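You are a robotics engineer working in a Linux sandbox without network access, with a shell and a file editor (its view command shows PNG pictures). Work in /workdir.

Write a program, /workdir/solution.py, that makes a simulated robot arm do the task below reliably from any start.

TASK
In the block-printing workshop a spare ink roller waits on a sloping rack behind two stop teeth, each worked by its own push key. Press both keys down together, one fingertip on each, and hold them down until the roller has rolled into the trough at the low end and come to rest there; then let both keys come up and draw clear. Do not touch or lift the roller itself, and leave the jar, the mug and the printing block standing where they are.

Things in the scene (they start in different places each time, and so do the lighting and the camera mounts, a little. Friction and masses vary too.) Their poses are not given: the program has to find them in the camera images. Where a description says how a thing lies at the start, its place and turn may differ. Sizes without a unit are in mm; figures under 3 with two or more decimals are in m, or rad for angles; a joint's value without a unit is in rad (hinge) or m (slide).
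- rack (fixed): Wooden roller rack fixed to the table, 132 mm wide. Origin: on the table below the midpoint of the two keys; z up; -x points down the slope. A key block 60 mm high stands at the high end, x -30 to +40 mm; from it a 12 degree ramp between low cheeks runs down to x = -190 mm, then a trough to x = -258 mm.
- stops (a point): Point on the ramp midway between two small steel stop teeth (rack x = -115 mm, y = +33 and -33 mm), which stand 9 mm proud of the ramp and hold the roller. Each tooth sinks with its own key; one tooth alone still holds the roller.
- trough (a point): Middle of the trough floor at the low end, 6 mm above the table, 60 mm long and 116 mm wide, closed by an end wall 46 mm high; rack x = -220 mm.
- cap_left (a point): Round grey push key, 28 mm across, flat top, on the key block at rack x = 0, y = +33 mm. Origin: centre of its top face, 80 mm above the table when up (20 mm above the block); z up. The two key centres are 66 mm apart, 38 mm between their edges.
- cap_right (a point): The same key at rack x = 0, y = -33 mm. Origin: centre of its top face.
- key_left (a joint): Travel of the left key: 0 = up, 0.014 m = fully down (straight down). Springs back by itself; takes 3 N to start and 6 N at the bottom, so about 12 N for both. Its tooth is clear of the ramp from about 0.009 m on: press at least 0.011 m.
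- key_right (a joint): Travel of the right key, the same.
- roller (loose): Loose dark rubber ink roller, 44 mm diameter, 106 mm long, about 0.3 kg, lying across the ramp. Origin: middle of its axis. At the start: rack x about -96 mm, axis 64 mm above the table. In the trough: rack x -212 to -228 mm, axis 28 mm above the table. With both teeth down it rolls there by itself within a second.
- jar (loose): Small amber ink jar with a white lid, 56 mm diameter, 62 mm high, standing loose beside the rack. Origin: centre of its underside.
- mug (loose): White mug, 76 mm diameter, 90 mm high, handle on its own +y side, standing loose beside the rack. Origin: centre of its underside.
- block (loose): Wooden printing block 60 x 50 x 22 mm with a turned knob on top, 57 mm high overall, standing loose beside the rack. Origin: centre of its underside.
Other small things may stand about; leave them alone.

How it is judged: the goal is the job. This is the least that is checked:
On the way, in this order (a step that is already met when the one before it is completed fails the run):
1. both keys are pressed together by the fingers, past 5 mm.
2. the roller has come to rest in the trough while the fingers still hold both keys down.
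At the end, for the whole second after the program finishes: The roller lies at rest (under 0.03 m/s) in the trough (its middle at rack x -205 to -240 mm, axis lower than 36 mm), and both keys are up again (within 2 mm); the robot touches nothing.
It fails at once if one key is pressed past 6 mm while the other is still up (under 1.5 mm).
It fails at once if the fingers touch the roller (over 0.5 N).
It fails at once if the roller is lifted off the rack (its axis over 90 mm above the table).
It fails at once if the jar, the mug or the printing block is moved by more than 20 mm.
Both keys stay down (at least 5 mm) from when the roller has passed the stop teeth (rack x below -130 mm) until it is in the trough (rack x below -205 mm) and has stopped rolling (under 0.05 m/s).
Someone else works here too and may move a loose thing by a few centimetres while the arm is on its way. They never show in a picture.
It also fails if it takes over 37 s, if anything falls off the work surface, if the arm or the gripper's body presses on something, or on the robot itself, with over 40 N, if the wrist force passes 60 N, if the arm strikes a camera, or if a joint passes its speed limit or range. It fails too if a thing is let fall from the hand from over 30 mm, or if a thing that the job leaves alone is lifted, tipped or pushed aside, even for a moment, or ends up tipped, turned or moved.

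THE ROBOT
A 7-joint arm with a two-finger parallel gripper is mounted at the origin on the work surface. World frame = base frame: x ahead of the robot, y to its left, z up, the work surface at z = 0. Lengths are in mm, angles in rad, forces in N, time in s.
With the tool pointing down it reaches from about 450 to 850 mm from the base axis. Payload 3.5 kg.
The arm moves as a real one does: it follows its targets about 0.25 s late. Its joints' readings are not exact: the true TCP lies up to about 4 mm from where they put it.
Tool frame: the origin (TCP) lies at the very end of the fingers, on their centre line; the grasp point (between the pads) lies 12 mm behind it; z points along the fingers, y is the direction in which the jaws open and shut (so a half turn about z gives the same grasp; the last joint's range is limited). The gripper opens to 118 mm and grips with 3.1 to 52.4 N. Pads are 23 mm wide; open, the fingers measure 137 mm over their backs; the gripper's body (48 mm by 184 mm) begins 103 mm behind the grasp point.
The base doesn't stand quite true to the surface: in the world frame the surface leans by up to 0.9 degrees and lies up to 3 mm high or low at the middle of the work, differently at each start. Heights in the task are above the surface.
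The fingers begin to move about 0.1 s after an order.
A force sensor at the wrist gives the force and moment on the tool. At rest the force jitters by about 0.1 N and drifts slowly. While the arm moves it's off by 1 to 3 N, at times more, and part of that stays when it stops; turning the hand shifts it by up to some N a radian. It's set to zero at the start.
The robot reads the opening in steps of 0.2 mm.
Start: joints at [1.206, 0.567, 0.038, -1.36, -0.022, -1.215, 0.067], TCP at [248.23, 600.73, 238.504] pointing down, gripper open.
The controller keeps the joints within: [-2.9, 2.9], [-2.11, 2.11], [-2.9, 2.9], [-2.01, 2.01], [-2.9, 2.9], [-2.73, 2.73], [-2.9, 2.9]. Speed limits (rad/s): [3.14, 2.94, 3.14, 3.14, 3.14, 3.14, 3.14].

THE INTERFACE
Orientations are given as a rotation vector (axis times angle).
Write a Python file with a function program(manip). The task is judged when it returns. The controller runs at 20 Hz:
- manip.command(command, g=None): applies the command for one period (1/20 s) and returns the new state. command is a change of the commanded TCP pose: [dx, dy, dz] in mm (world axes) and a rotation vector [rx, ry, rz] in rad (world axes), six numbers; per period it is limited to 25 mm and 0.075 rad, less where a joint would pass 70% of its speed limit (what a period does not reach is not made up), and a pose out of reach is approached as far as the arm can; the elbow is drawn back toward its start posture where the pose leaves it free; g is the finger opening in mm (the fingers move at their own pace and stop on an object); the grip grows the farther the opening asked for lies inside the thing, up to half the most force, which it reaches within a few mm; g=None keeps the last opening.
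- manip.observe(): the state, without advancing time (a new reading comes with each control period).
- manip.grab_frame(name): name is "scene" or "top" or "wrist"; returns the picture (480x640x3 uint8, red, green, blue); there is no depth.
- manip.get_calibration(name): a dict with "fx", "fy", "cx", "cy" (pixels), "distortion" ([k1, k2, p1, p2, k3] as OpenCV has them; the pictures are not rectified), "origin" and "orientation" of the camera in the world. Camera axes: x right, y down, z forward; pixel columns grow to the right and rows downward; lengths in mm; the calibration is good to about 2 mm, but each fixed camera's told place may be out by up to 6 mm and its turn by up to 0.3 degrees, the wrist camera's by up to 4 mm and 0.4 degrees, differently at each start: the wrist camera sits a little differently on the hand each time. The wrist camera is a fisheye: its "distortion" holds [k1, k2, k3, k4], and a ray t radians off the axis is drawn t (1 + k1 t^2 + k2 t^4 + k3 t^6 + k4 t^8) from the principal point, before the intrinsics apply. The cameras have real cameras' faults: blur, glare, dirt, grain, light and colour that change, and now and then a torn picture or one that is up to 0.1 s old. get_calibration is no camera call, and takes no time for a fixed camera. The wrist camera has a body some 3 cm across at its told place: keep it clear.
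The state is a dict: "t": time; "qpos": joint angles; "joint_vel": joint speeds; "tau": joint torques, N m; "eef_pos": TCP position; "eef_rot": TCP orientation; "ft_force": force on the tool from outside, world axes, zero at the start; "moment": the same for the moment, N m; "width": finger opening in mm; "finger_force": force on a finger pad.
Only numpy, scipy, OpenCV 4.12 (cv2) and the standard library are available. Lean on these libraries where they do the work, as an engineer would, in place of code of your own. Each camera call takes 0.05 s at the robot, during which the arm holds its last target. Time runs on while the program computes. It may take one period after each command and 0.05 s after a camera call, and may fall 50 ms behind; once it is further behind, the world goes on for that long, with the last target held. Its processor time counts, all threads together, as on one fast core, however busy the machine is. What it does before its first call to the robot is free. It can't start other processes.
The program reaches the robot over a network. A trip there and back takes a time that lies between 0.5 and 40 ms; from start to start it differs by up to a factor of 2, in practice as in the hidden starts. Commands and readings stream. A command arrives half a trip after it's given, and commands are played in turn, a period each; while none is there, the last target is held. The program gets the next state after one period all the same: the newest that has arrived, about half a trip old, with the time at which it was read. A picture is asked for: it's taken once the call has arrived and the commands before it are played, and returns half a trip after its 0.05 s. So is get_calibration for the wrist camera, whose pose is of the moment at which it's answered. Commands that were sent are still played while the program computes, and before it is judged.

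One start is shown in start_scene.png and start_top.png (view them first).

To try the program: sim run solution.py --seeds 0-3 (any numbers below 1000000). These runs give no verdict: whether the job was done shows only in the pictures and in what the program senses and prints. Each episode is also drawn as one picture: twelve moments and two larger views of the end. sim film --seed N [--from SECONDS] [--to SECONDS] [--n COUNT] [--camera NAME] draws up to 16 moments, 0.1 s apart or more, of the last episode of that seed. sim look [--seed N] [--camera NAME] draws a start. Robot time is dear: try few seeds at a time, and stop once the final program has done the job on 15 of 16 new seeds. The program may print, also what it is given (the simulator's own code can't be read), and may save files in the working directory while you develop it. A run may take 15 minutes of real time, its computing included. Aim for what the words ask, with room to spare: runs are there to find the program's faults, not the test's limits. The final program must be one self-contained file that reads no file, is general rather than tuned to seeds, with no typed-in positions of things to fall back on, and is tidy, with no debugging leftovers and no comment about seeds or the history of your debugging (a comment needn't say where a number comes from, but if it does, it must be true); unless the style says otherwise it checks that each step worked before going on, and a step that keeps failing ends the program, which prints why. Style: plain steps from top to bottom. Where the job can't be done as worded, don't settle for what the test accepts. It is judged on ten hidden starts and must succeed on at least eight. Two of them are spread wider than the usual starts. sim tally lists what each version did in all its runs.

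View /workdir/start_scene.png

View /workdir/start_top.png

```bash
cd /workdir; ls -la; sim --help; sim run --help; sim look --help; sim film --help; nproc
```

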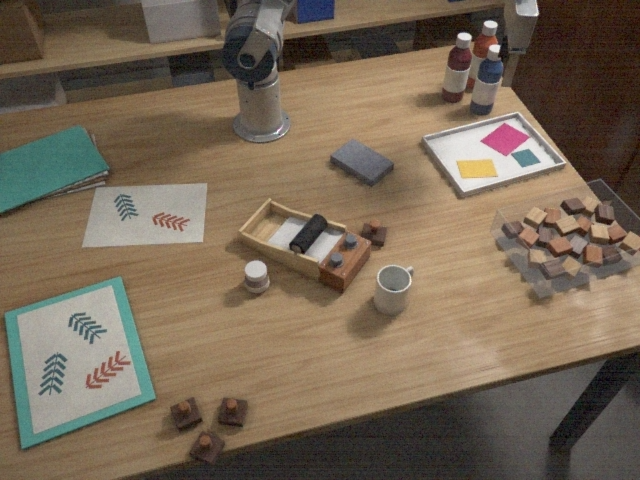

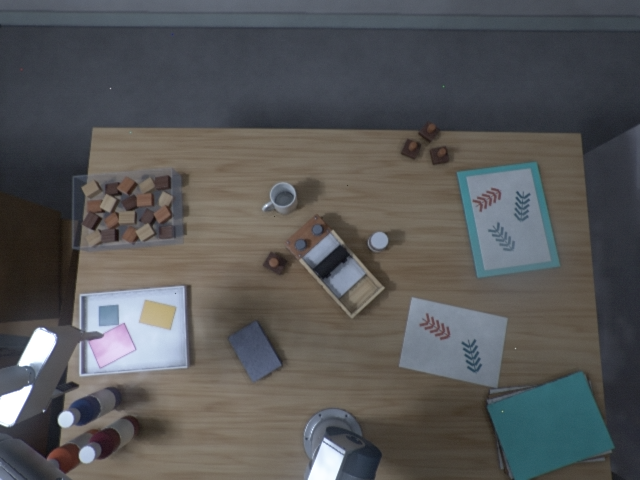

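```text
total 856
drwxr-xr-x  3 agent agent   4096 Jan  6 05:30 .
drwxr-xr-x 23 root  root    4096 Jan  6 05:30 ..
drwxr-xr-x  2 agent agent   4096 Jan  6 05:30 pics
-rw-r--r--  1 agent agent 502065 Jan  1  1970 start_scene.png
-rw-r--r--  1 agent agent 358254 Jan  1  1970 start_top.png
usage: sim [-h] {run,look,film,tally} ...

positional arguments:
  {run,look,film,tally}

options:
  -h, --help            show this help message and exit
usage: sim run [-h] [--seeds SEEDS] [--film] program

positional arguments:
  program

options:
  -h, --help     show this help message and exit
  --seeds SEEDS
  --film
usage: sim look [-h] [--seed SEED] [--camera CAMERA]

options:
  -h, --help       show this help message and exit
  --seed SEED
  --camera CAMERA
usage: sim film [-h] [--seed SEED] [--from START] [--to STOP] [--n N]
                [--camera CAMERA]

options:
  -h, --help       show this help message and exit
  --seed SEED
  --from START
  --to STOP
  --n N
  --camera CAMERA
4
```

```bash
cd /workdir; mkdir -p d; cat > probe.py <<'E'
import numpy as np, cv2, pickle, time, os
def program(manip):
    s=manip.observe(); print(s)
    out={'s':s}
    for n in ['top','scene','wrist']:
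        c=manip.get_calibration(n); print(n,c)
        out[n]=(c,[manip.grab_frame(n) for _ in range(3)])
    k=len([f for f in os.listdir('d') if f.startswith('p')])
    pickle.dump(out,open('d/p%d_%d.pk'%(k,os.getpid()),'wb'))
E
sim run probe.py --seeds 0-1; ls -la d pics; python3 -c "import cv2,scipy,matplotlib;print(cv2.__version__)"
```

```bash
cd /workdir; for s in 2 3 4 5 6 7; do sim look --seed $s --camera top; done; ls pics
```

```text
seed 0: ran (1.76 s)
  peaks (forces smoothed over 0.04 s; joint_speed as a share of its limit): {'wrist_N': 0.11, 'joint_speed': 0.0}
  printed:
    {'t': 0.0, 'qpos': array([ 1.20579391,  0.56743879,  0.03862512, -1.36060532, -0.02201457,
           -1.21532184,  0.06701668]), 'joint_vel': array([-3.18733122e-03, -1.47355789e-03, -2.68604501e-03, -3.10677762e-05,
            1.44327696e-03,  4.50339559e-03,  5.71335967e-04]), 'tau': array([-1.14729576e-01, -5.50628271e+01, -1.71575302e+00,  1.52312419e+01,
           -5.75252688e-01, -2.76425663e-03,  3.22365078e-02]), 'eef_pos': array([248.04668426, 600.50292664, 237.76213143]), 'eef_rot': array([ 2.61070859e+00,  1.74620924e+00, -1.80873877e-03]), 'ft_force': array([0., 0., 0.]), 'moment': array([-0.00161771, -0.0010464 , -0.0024333 ]), 'finger_force': 0.0, 'width': 117.93599999999999}
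    top {'fx': 393.54, 'fy': 393.06, 'cx': 316.42, 'cy': 242.01, 'distortion': array([-0.05248,  0.06424,  0.00052,  0.00041, -0.0226 ]), 'origin': array([ 399.81140584,   19.23647602, 1203.77669754]), 'orientation': array([-2.1221468 ,  2.13889305, -0.17406493])}
    scene {'fx': 606.3, 'fy': 606.3, 'cx': 316.5, 'cy': 245.0, 'distortion': array([0.0227, 0.    , 0.    , 0.    , 0.    ]), 'origin': array([1429.68499461, -232.00262117, 1168.96802004]), 'orientation': array([-2.03325453, -1.51149498,  0.52529771])}
    wrist {'fx': 419.3, 'fy': 419.0, 'cx': 319.5, 'cy': 239.5, 'distortion': array([-0.012,  0.   ,  0.   ,  0.   ]), 'origin': array([301.10167267, 667.65633753, 421.26419607]), 'orientation': array([ 2.81688425, -0.55885847, -0.07786967])}
seed 1: ran (1.77 s)
  peaks (forces smoothed over 0.04 s; joint_speed as a share of its limit): {'wrist_N': 0.02, 'joint_speed': 0.0}
  printed:
    {'t': 0.0, 'qpos': array([ 1.20581806,  0.5674437 ,  0.0386149 , -1.3606195 , -0.02200874,
           -1.21529846,  0.06699543]), 'joint_vel': array([-2.87015361e-03, -6.76019619e-05,  3.52728084e-03,  2.60252740e-03,
            1.97982518e-03,  2.60194520e-03,  1.60692794e-03]), 'tau': array([-5.24535918e-01, -3.91011610e+01, -1.77579355e+00,  1.19417439e+01,
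           -5.63862277e-01,  3.77060176e-02,  3.17479985e-02]), 'eef_pos': array([248.03569281, 600.50749991, 237.75399399]), 'eef_rot': array([ 2.61068027e+00,  1.74625648e+00, -1.80393791e-03]), 'ft_force': array([0., 0., 0.]), 'moment': array([ 0.0024012 , -0.00549384,  0.00162541]), 'finger_force': 0.0, 'width': 117.93599999999999}
    top {'fx': 393.54, 'fy': 393.06, 'cx': 316.42, 'cy': 242.01, 'distortion': array([-0.05248,  0.06424,  0.00052,  0.00041, -0.0226 ]), 'origin': array([ 397.19480946,   40.86561148, 1224.51033064]), 'orientation': array([-2.11281227,  2.15590963, -0.17516126])}
    scene {'fx': 606.3, 'fy': 606.3, 'cx': 316.5, 'cy': 245.0, 'distortion': array([0.0227, 0.    , 0.    , 0.    , 0.    ]), 'origin': array([1446.13751136, -242.72288752, 1119.8241392 ]), 'orientation': array([-2.03545968, -1.46380563,  0.54256794])}
    wrist {'fx': 419.3, 'fy': 419.0, 'cx': 319.5, 'cy': 239.5, 'distortion': array([-0.012,  0.   ,  0.   ,  0.   ]), 'origin': array([301.08575488, 667.66133178, 421.26077443]), 'orientation': array([ 2.81688594, -0.55883311, -0.07787442])}
2 run
d:
total 16216
drwxr-xr-x 2 agent agent    4096 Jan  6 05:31 .
drwxr-xr-x 4 agent agent    4096 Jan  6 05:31 ..
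-rw-r--r-- 1 agent agent 8296361 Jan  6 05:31 p0_872.pk
-rw-r--r-- 1 agent agent 8296361 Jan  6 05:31 p1_873.pk

pics:
total 8
drwxr-xr-x 2 agent agent 4096 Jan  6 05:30 .
drwxr-xr-x 4 agent agent 4096 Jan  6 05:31 ..
Traceback (most recent call last):
  File "<string>", line 1, in <module>
    import cv2,scipy,matplotlib;print(cv2.__version__)
    ^^^^^^^^^^^^^^^^^^^^^^^^^^^
ModuleNotFoundError: No module named 'matplotlib'
```

```text
picture: /workdir/pics/look_1.png
picture: /workdir/pics/look_2.png
picture: /workdir/pics/look_3.png
picture: /workdir/pics/look_4.png
picture: /workdir/pics/look_5.png
picture: /workdir/pics/look_6.png
look_1.png
look_2.png
look_3.png
look_4.png
look_5.png
look_6.png
```

```bash
cd /workdir; python3 -c "
import cv2,numpy as np,pickle,glob
ims=[cv2.imread('pics/look_%d.png'%i) for i in range(1,7)]
print(ims[0].shape)
cv2.imwrite('m.png',np.vstack([np.hstack(ims[:3]),np.hstack(ims[3:])]))
r=[]
for f in sorted(glob.glob('d/p*')):
    o=pickle.load(open(f,'rb')); r.append(np.hstack([o[n][1][0][...,::-1] for n in ['top','scene','wrist']]))
cv2.imwrite('m2.png',np.vstack(r))
"
```

View /workdir/m.png

View /workdir/m2.png

```text
(480, 640, 3)
```

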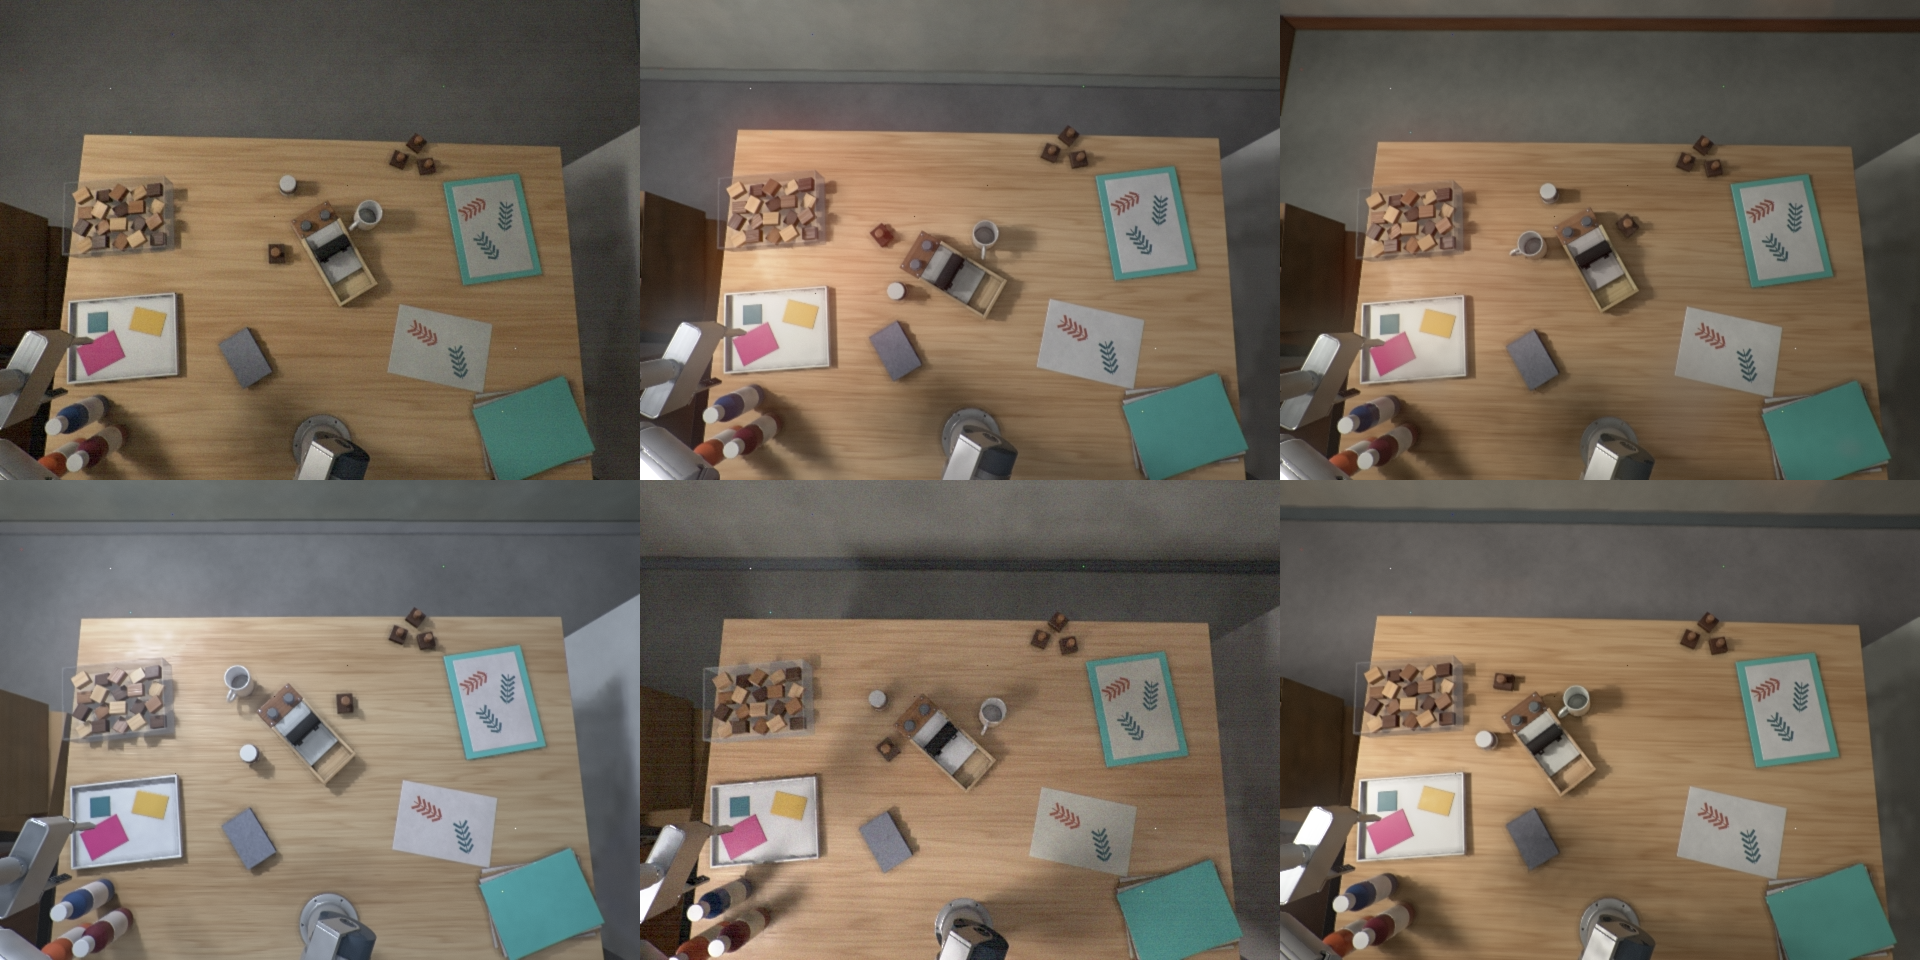

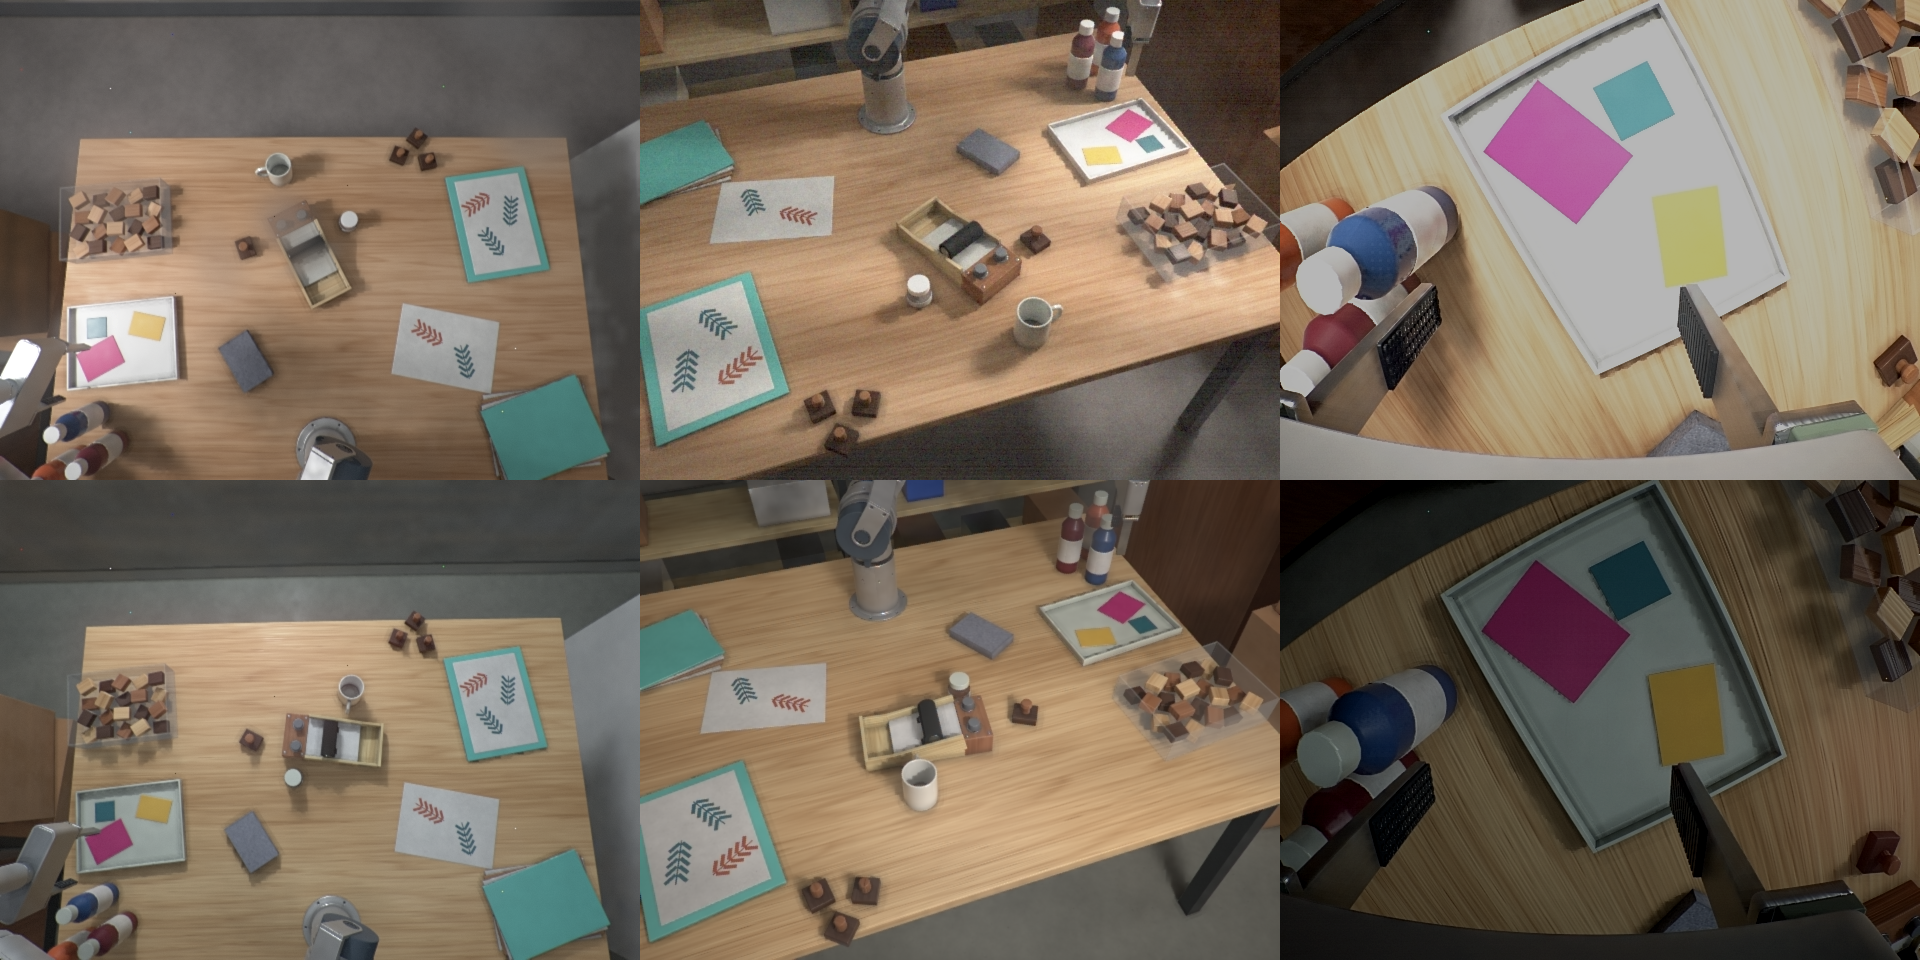

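```bash
cd /workdir; cat > v.py <<'E'
import cv2,numpy as np,pickle,glob
from scipy.spatial.transform import Rotation as R
r=[]
for f in sorted(glob.glob('d/p*')):
    o=pickle.load(open(f,'rb')); row=[]
    for n in ['top','scene']:
        c,ims=o[n]; im=np.mean(ims,0).astype(np.uint8)
        X,Y=np.meshgrid(np.arange(350,750,.5),np.arange(200,-250,-.5))
        P=np.stack([X,Y,X*0+60],-1).reshape(-1,3)
        Pc=R.from_rotvec(c['orientation']).inv().apply(P-c['origin'])
        uv=cv2.projectPoints(Pc,np.zeros(3),np.zeros(3),np.array([[c['fx'],0,c['cx']],[0,c['fy'],c['cy']],[0,0,1]]),c['distortion'])[0].reshape(*X.shape,2).astype(np.float32)
        row.append(cv2.remap(im,uv,None,cv2.INTER_CUBIC)[...,::-1])
    r.append(np.hstack(row))
cv2.imwrite('m.png',np.vstack(r))
E
python3 v.py
```

View /workdir/m.png

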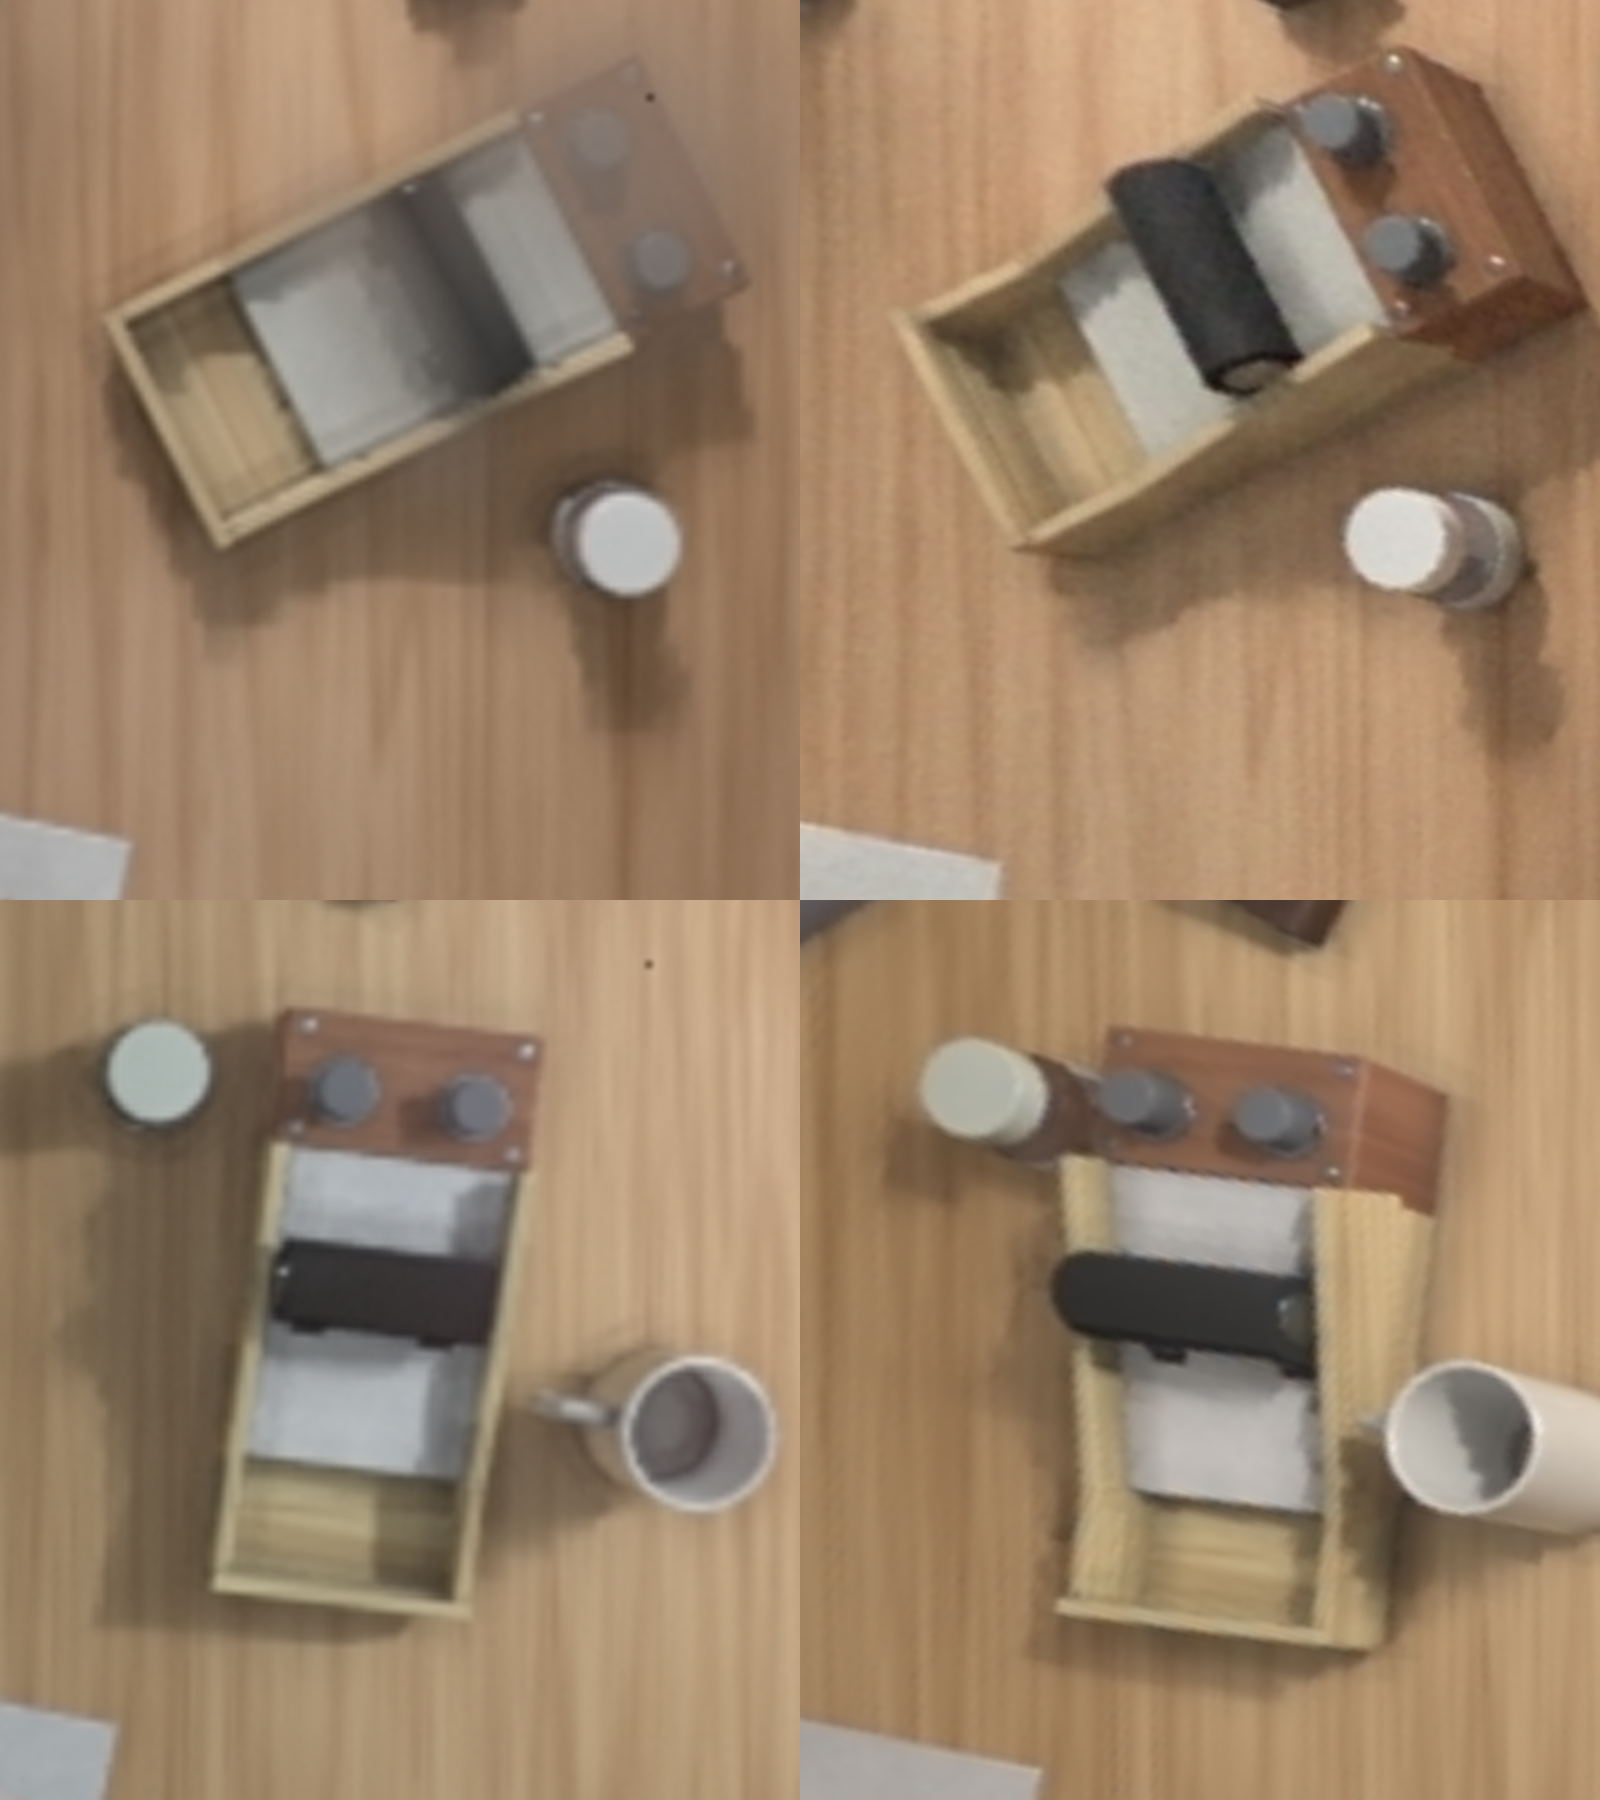

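```bash
cd /workdir; cat > vis.py <<'E'
import cv2
import numpy as np
from scipy.spatial.transform import Rotation

cv2.setNumThreads(1)

KEY_Y, KEY_RADIUS, KEY_TOP, BLOCK_TOP = 33.0, 14.0, 80.0, 60.0
ROLLER_RADIUS = 22.0
TABLE, PINE, MAHOGANY = (190, 155, 115), (175, 150, 105), (145, 92, 68)
RAMP, RUBBER, GREY = (180, 178, 175), (50, 47, 47), (110, 112, 118)


def box(x0, x1, half_width, z0, z1):
    return np.array([(x, y, z) for x, z in ((x0, z0), (x1, z1)) for y in (-half_width, half_width)], float)


def rack_parts():
    a = np.linspace(0, 2 * np.pi, 24, endpoint=False)
    c, s = np.cos(a), np.sin(a)
    roller = np.vstack([np.c_[-96 + ROLLER_RADIUS * c, np.full(24, y), 64 + ROLLER_RADIUS * s] for y in (-53, 53)])
    keys = [np.c_[KEY_RADIUS * c, y + KEY_RADIUS * s, np.full(24, KEY_TOP)] for y in (-KEY_Y, KEY_Y)]
    return [(box(-258, -30, 66, 46, 66), PINE),
            (box(-190, -30, 56, 22, 56), RAMP),
            (np.vstack([box(-30, 40, 66, z, z) for z in (0, BLOCK_TOP)]), MAHOGANY),
            (box(-190, -30, 50, 22, 56), RAMP),
            (roller, RUBBER), (keys[0], GREY), (keys[1], GREY)]


def to_world(points, xy, yaw):
    return Rotation.from_euler("z", yaw).apply(points) + (*xy, 0)


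class View:
    def __init__(self, name, calibration, image):
        self.name, self.calibration, self.image = name, calibration, image
        self.origin = np.asarray(calibration["origin"], float)

    def sample(self, points):
        c = self.calibration
        rays = Rotation.from_rotvec(c["orientation"]).inv().apply(points.reshape(-1, 3) - self.origin)
        k = np.array([[c["fx"], 0, c["cx"]], [0, c["fy"], c["cy"]], [0, 0, 1]])
        project = cv2.fisheye.projectPoints if self.name == "wrist" else cv2.projectPoints
        pixels = project(rays[:, None], np.zeros(3), np.zeros(3), k, np.asarray(c["distortion"], float))[0]
        pixels = pixels.reshape(*points.shape[:2], 2).astype(np.float32)
        return cv2.remap(self.image, pixels, None, cv2.INTER_LINEAR, borderMode=cv2.BORDER_REPLICATE)


def features(rgb):
    r, g, b = cv2.split(np.log(rgb.astype(np.float32) + 6))
    return cv2.merge([(r + g + b) / 3, 3 * (r - g), 2 * (g - b)])


def match_scores(view, centre, span, yaws, step, height, low_x):
    parts = rack_parts()
    n, m = int(span / step), int((abs(low_x) + 90) / step)
    ticks = np.arange(-n - m, n + m + 1) * step
    x, y = np.meshgrid(centre[0] + ticks, centre[1] + ticks)
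    plan = features(view.sample(np.dstack([x, y, np.full_like(x, height)])))

    def paint(canvas, points, yaw, colour):
        rays = to_world(points, centre, yaw) - view.origin
        flat = view.origin[:2] + rays[:, :2] * (height - view.origin[2]) / rays[:, 2:]
        outline = cv2.convexHull(np.int32(16 * ((flat - centre) / step + m)))
        cv2.fillConvexPoly(canvas, outline, colour, cv2.LINE_8, 4)

    scores = []
    for yaw in yaws:
        model = np.full((2 * m + 1, 2 * m + 1, 3), TABLE, np.uint8)
        for points, colour in parts:
            paint(model, points, yaw, colour)
        mask = np.zeros(model.shape[:2], np.uint8)
        paint(mask, box(low_x, 55, 80, height, height), yaw, 1)
        u, v, w, h = cv2.boundingRect(mask)
        scores.append(cv2.matchTemplate(plan[v:v + h + 2 * n, u:u + w + 2 * n],
                                        cv2.blur(features(model), (3, 3))[v:v + h, u:u + w],
                                        cv2.TM_CCOEFF_NORMED, mask=mask[v:v + h, u:u + w]))
    return np.nan_to_num(scores, posinf=0, neginf=0)


def locate_rack(views, centre, span, yaws, step, height, low_x):
    scores = np.mean([match_scores(v, centre, span, yaws, step, height, low_x) for v in views], axis=0)
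    k, row, col = np.unravel_index(scores.argmax(), scores.shape)
    return centre + (np.array([col, row]) - int(span / step)) * step, yaws[k], scores.max()
E
cat > t.py <<'E'
from vis import *
import pickle,glob,time
data=[]
for f in sorted(glob.glob('d/p*')):
    o=pickle.load(open(f,'rb'))
    vs=[View(n,o[n][0],o[n][1][0]) for n in ['top','scene']]
    data+= [vs,vs[:1],vs[1:]]
for i in range(1,7): data.append([View('top',o['top'][0],cv2.imread('pics/look_%d.png'%i)[...,::-1].copy())])
yaws=np.radians(np.arange(-180,180,8))
for vs in data:
    t=time.process_time()
    S=np.mean([match_scores(v,np.array([600.,0]),360,yaws,6.,60.,-270) for v in vs],0)
    k,r,c=np.unravel_index(S.argmax(),S.shape); b=S.max()
    S[:,max(0,r-8):r+9,max(0,c-8):c+9]=0
    print(len(vs),600+(c-60)*6,(r-60)*6,np.degrees(yaws[k]).round(),b,S.max(),time.process_time()-t)
E
python3 t.py
```

```text
2 654 102 28.0 0.7047714 0.5939491 1.1702127070000001
1 660 102 28.0 0.70280576 0.6305441 0.5793157070000001
1 648 96 20.0 0.8030093 0.6197755 0.5770112250000001
2 552 96 84.0 0.77793956 0.60714847 1.1288554680000003
1 552 102 84.0 0.8244141 0.58927786 0.5504566339999997
1 570 90 76.0 0.82681113 0.6448499 0.560438531
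1 654 42 28.0 0.805341 0.63551486 0.566083355
1 552 144 60.0 0.7650856 0.5598717 0.5548739769999997
1 636 96 28.0 0.75184083 0.5964784 0.5531148159999999
1 642 150 44.0 0.8220621 0.6148799 0.5690681690000003
1 612 156 44.0 0.8439797 0.637979 0.5636651839999995
1 618 252 36.0 0.7722357 0.5734878 0.5634475230000007
```

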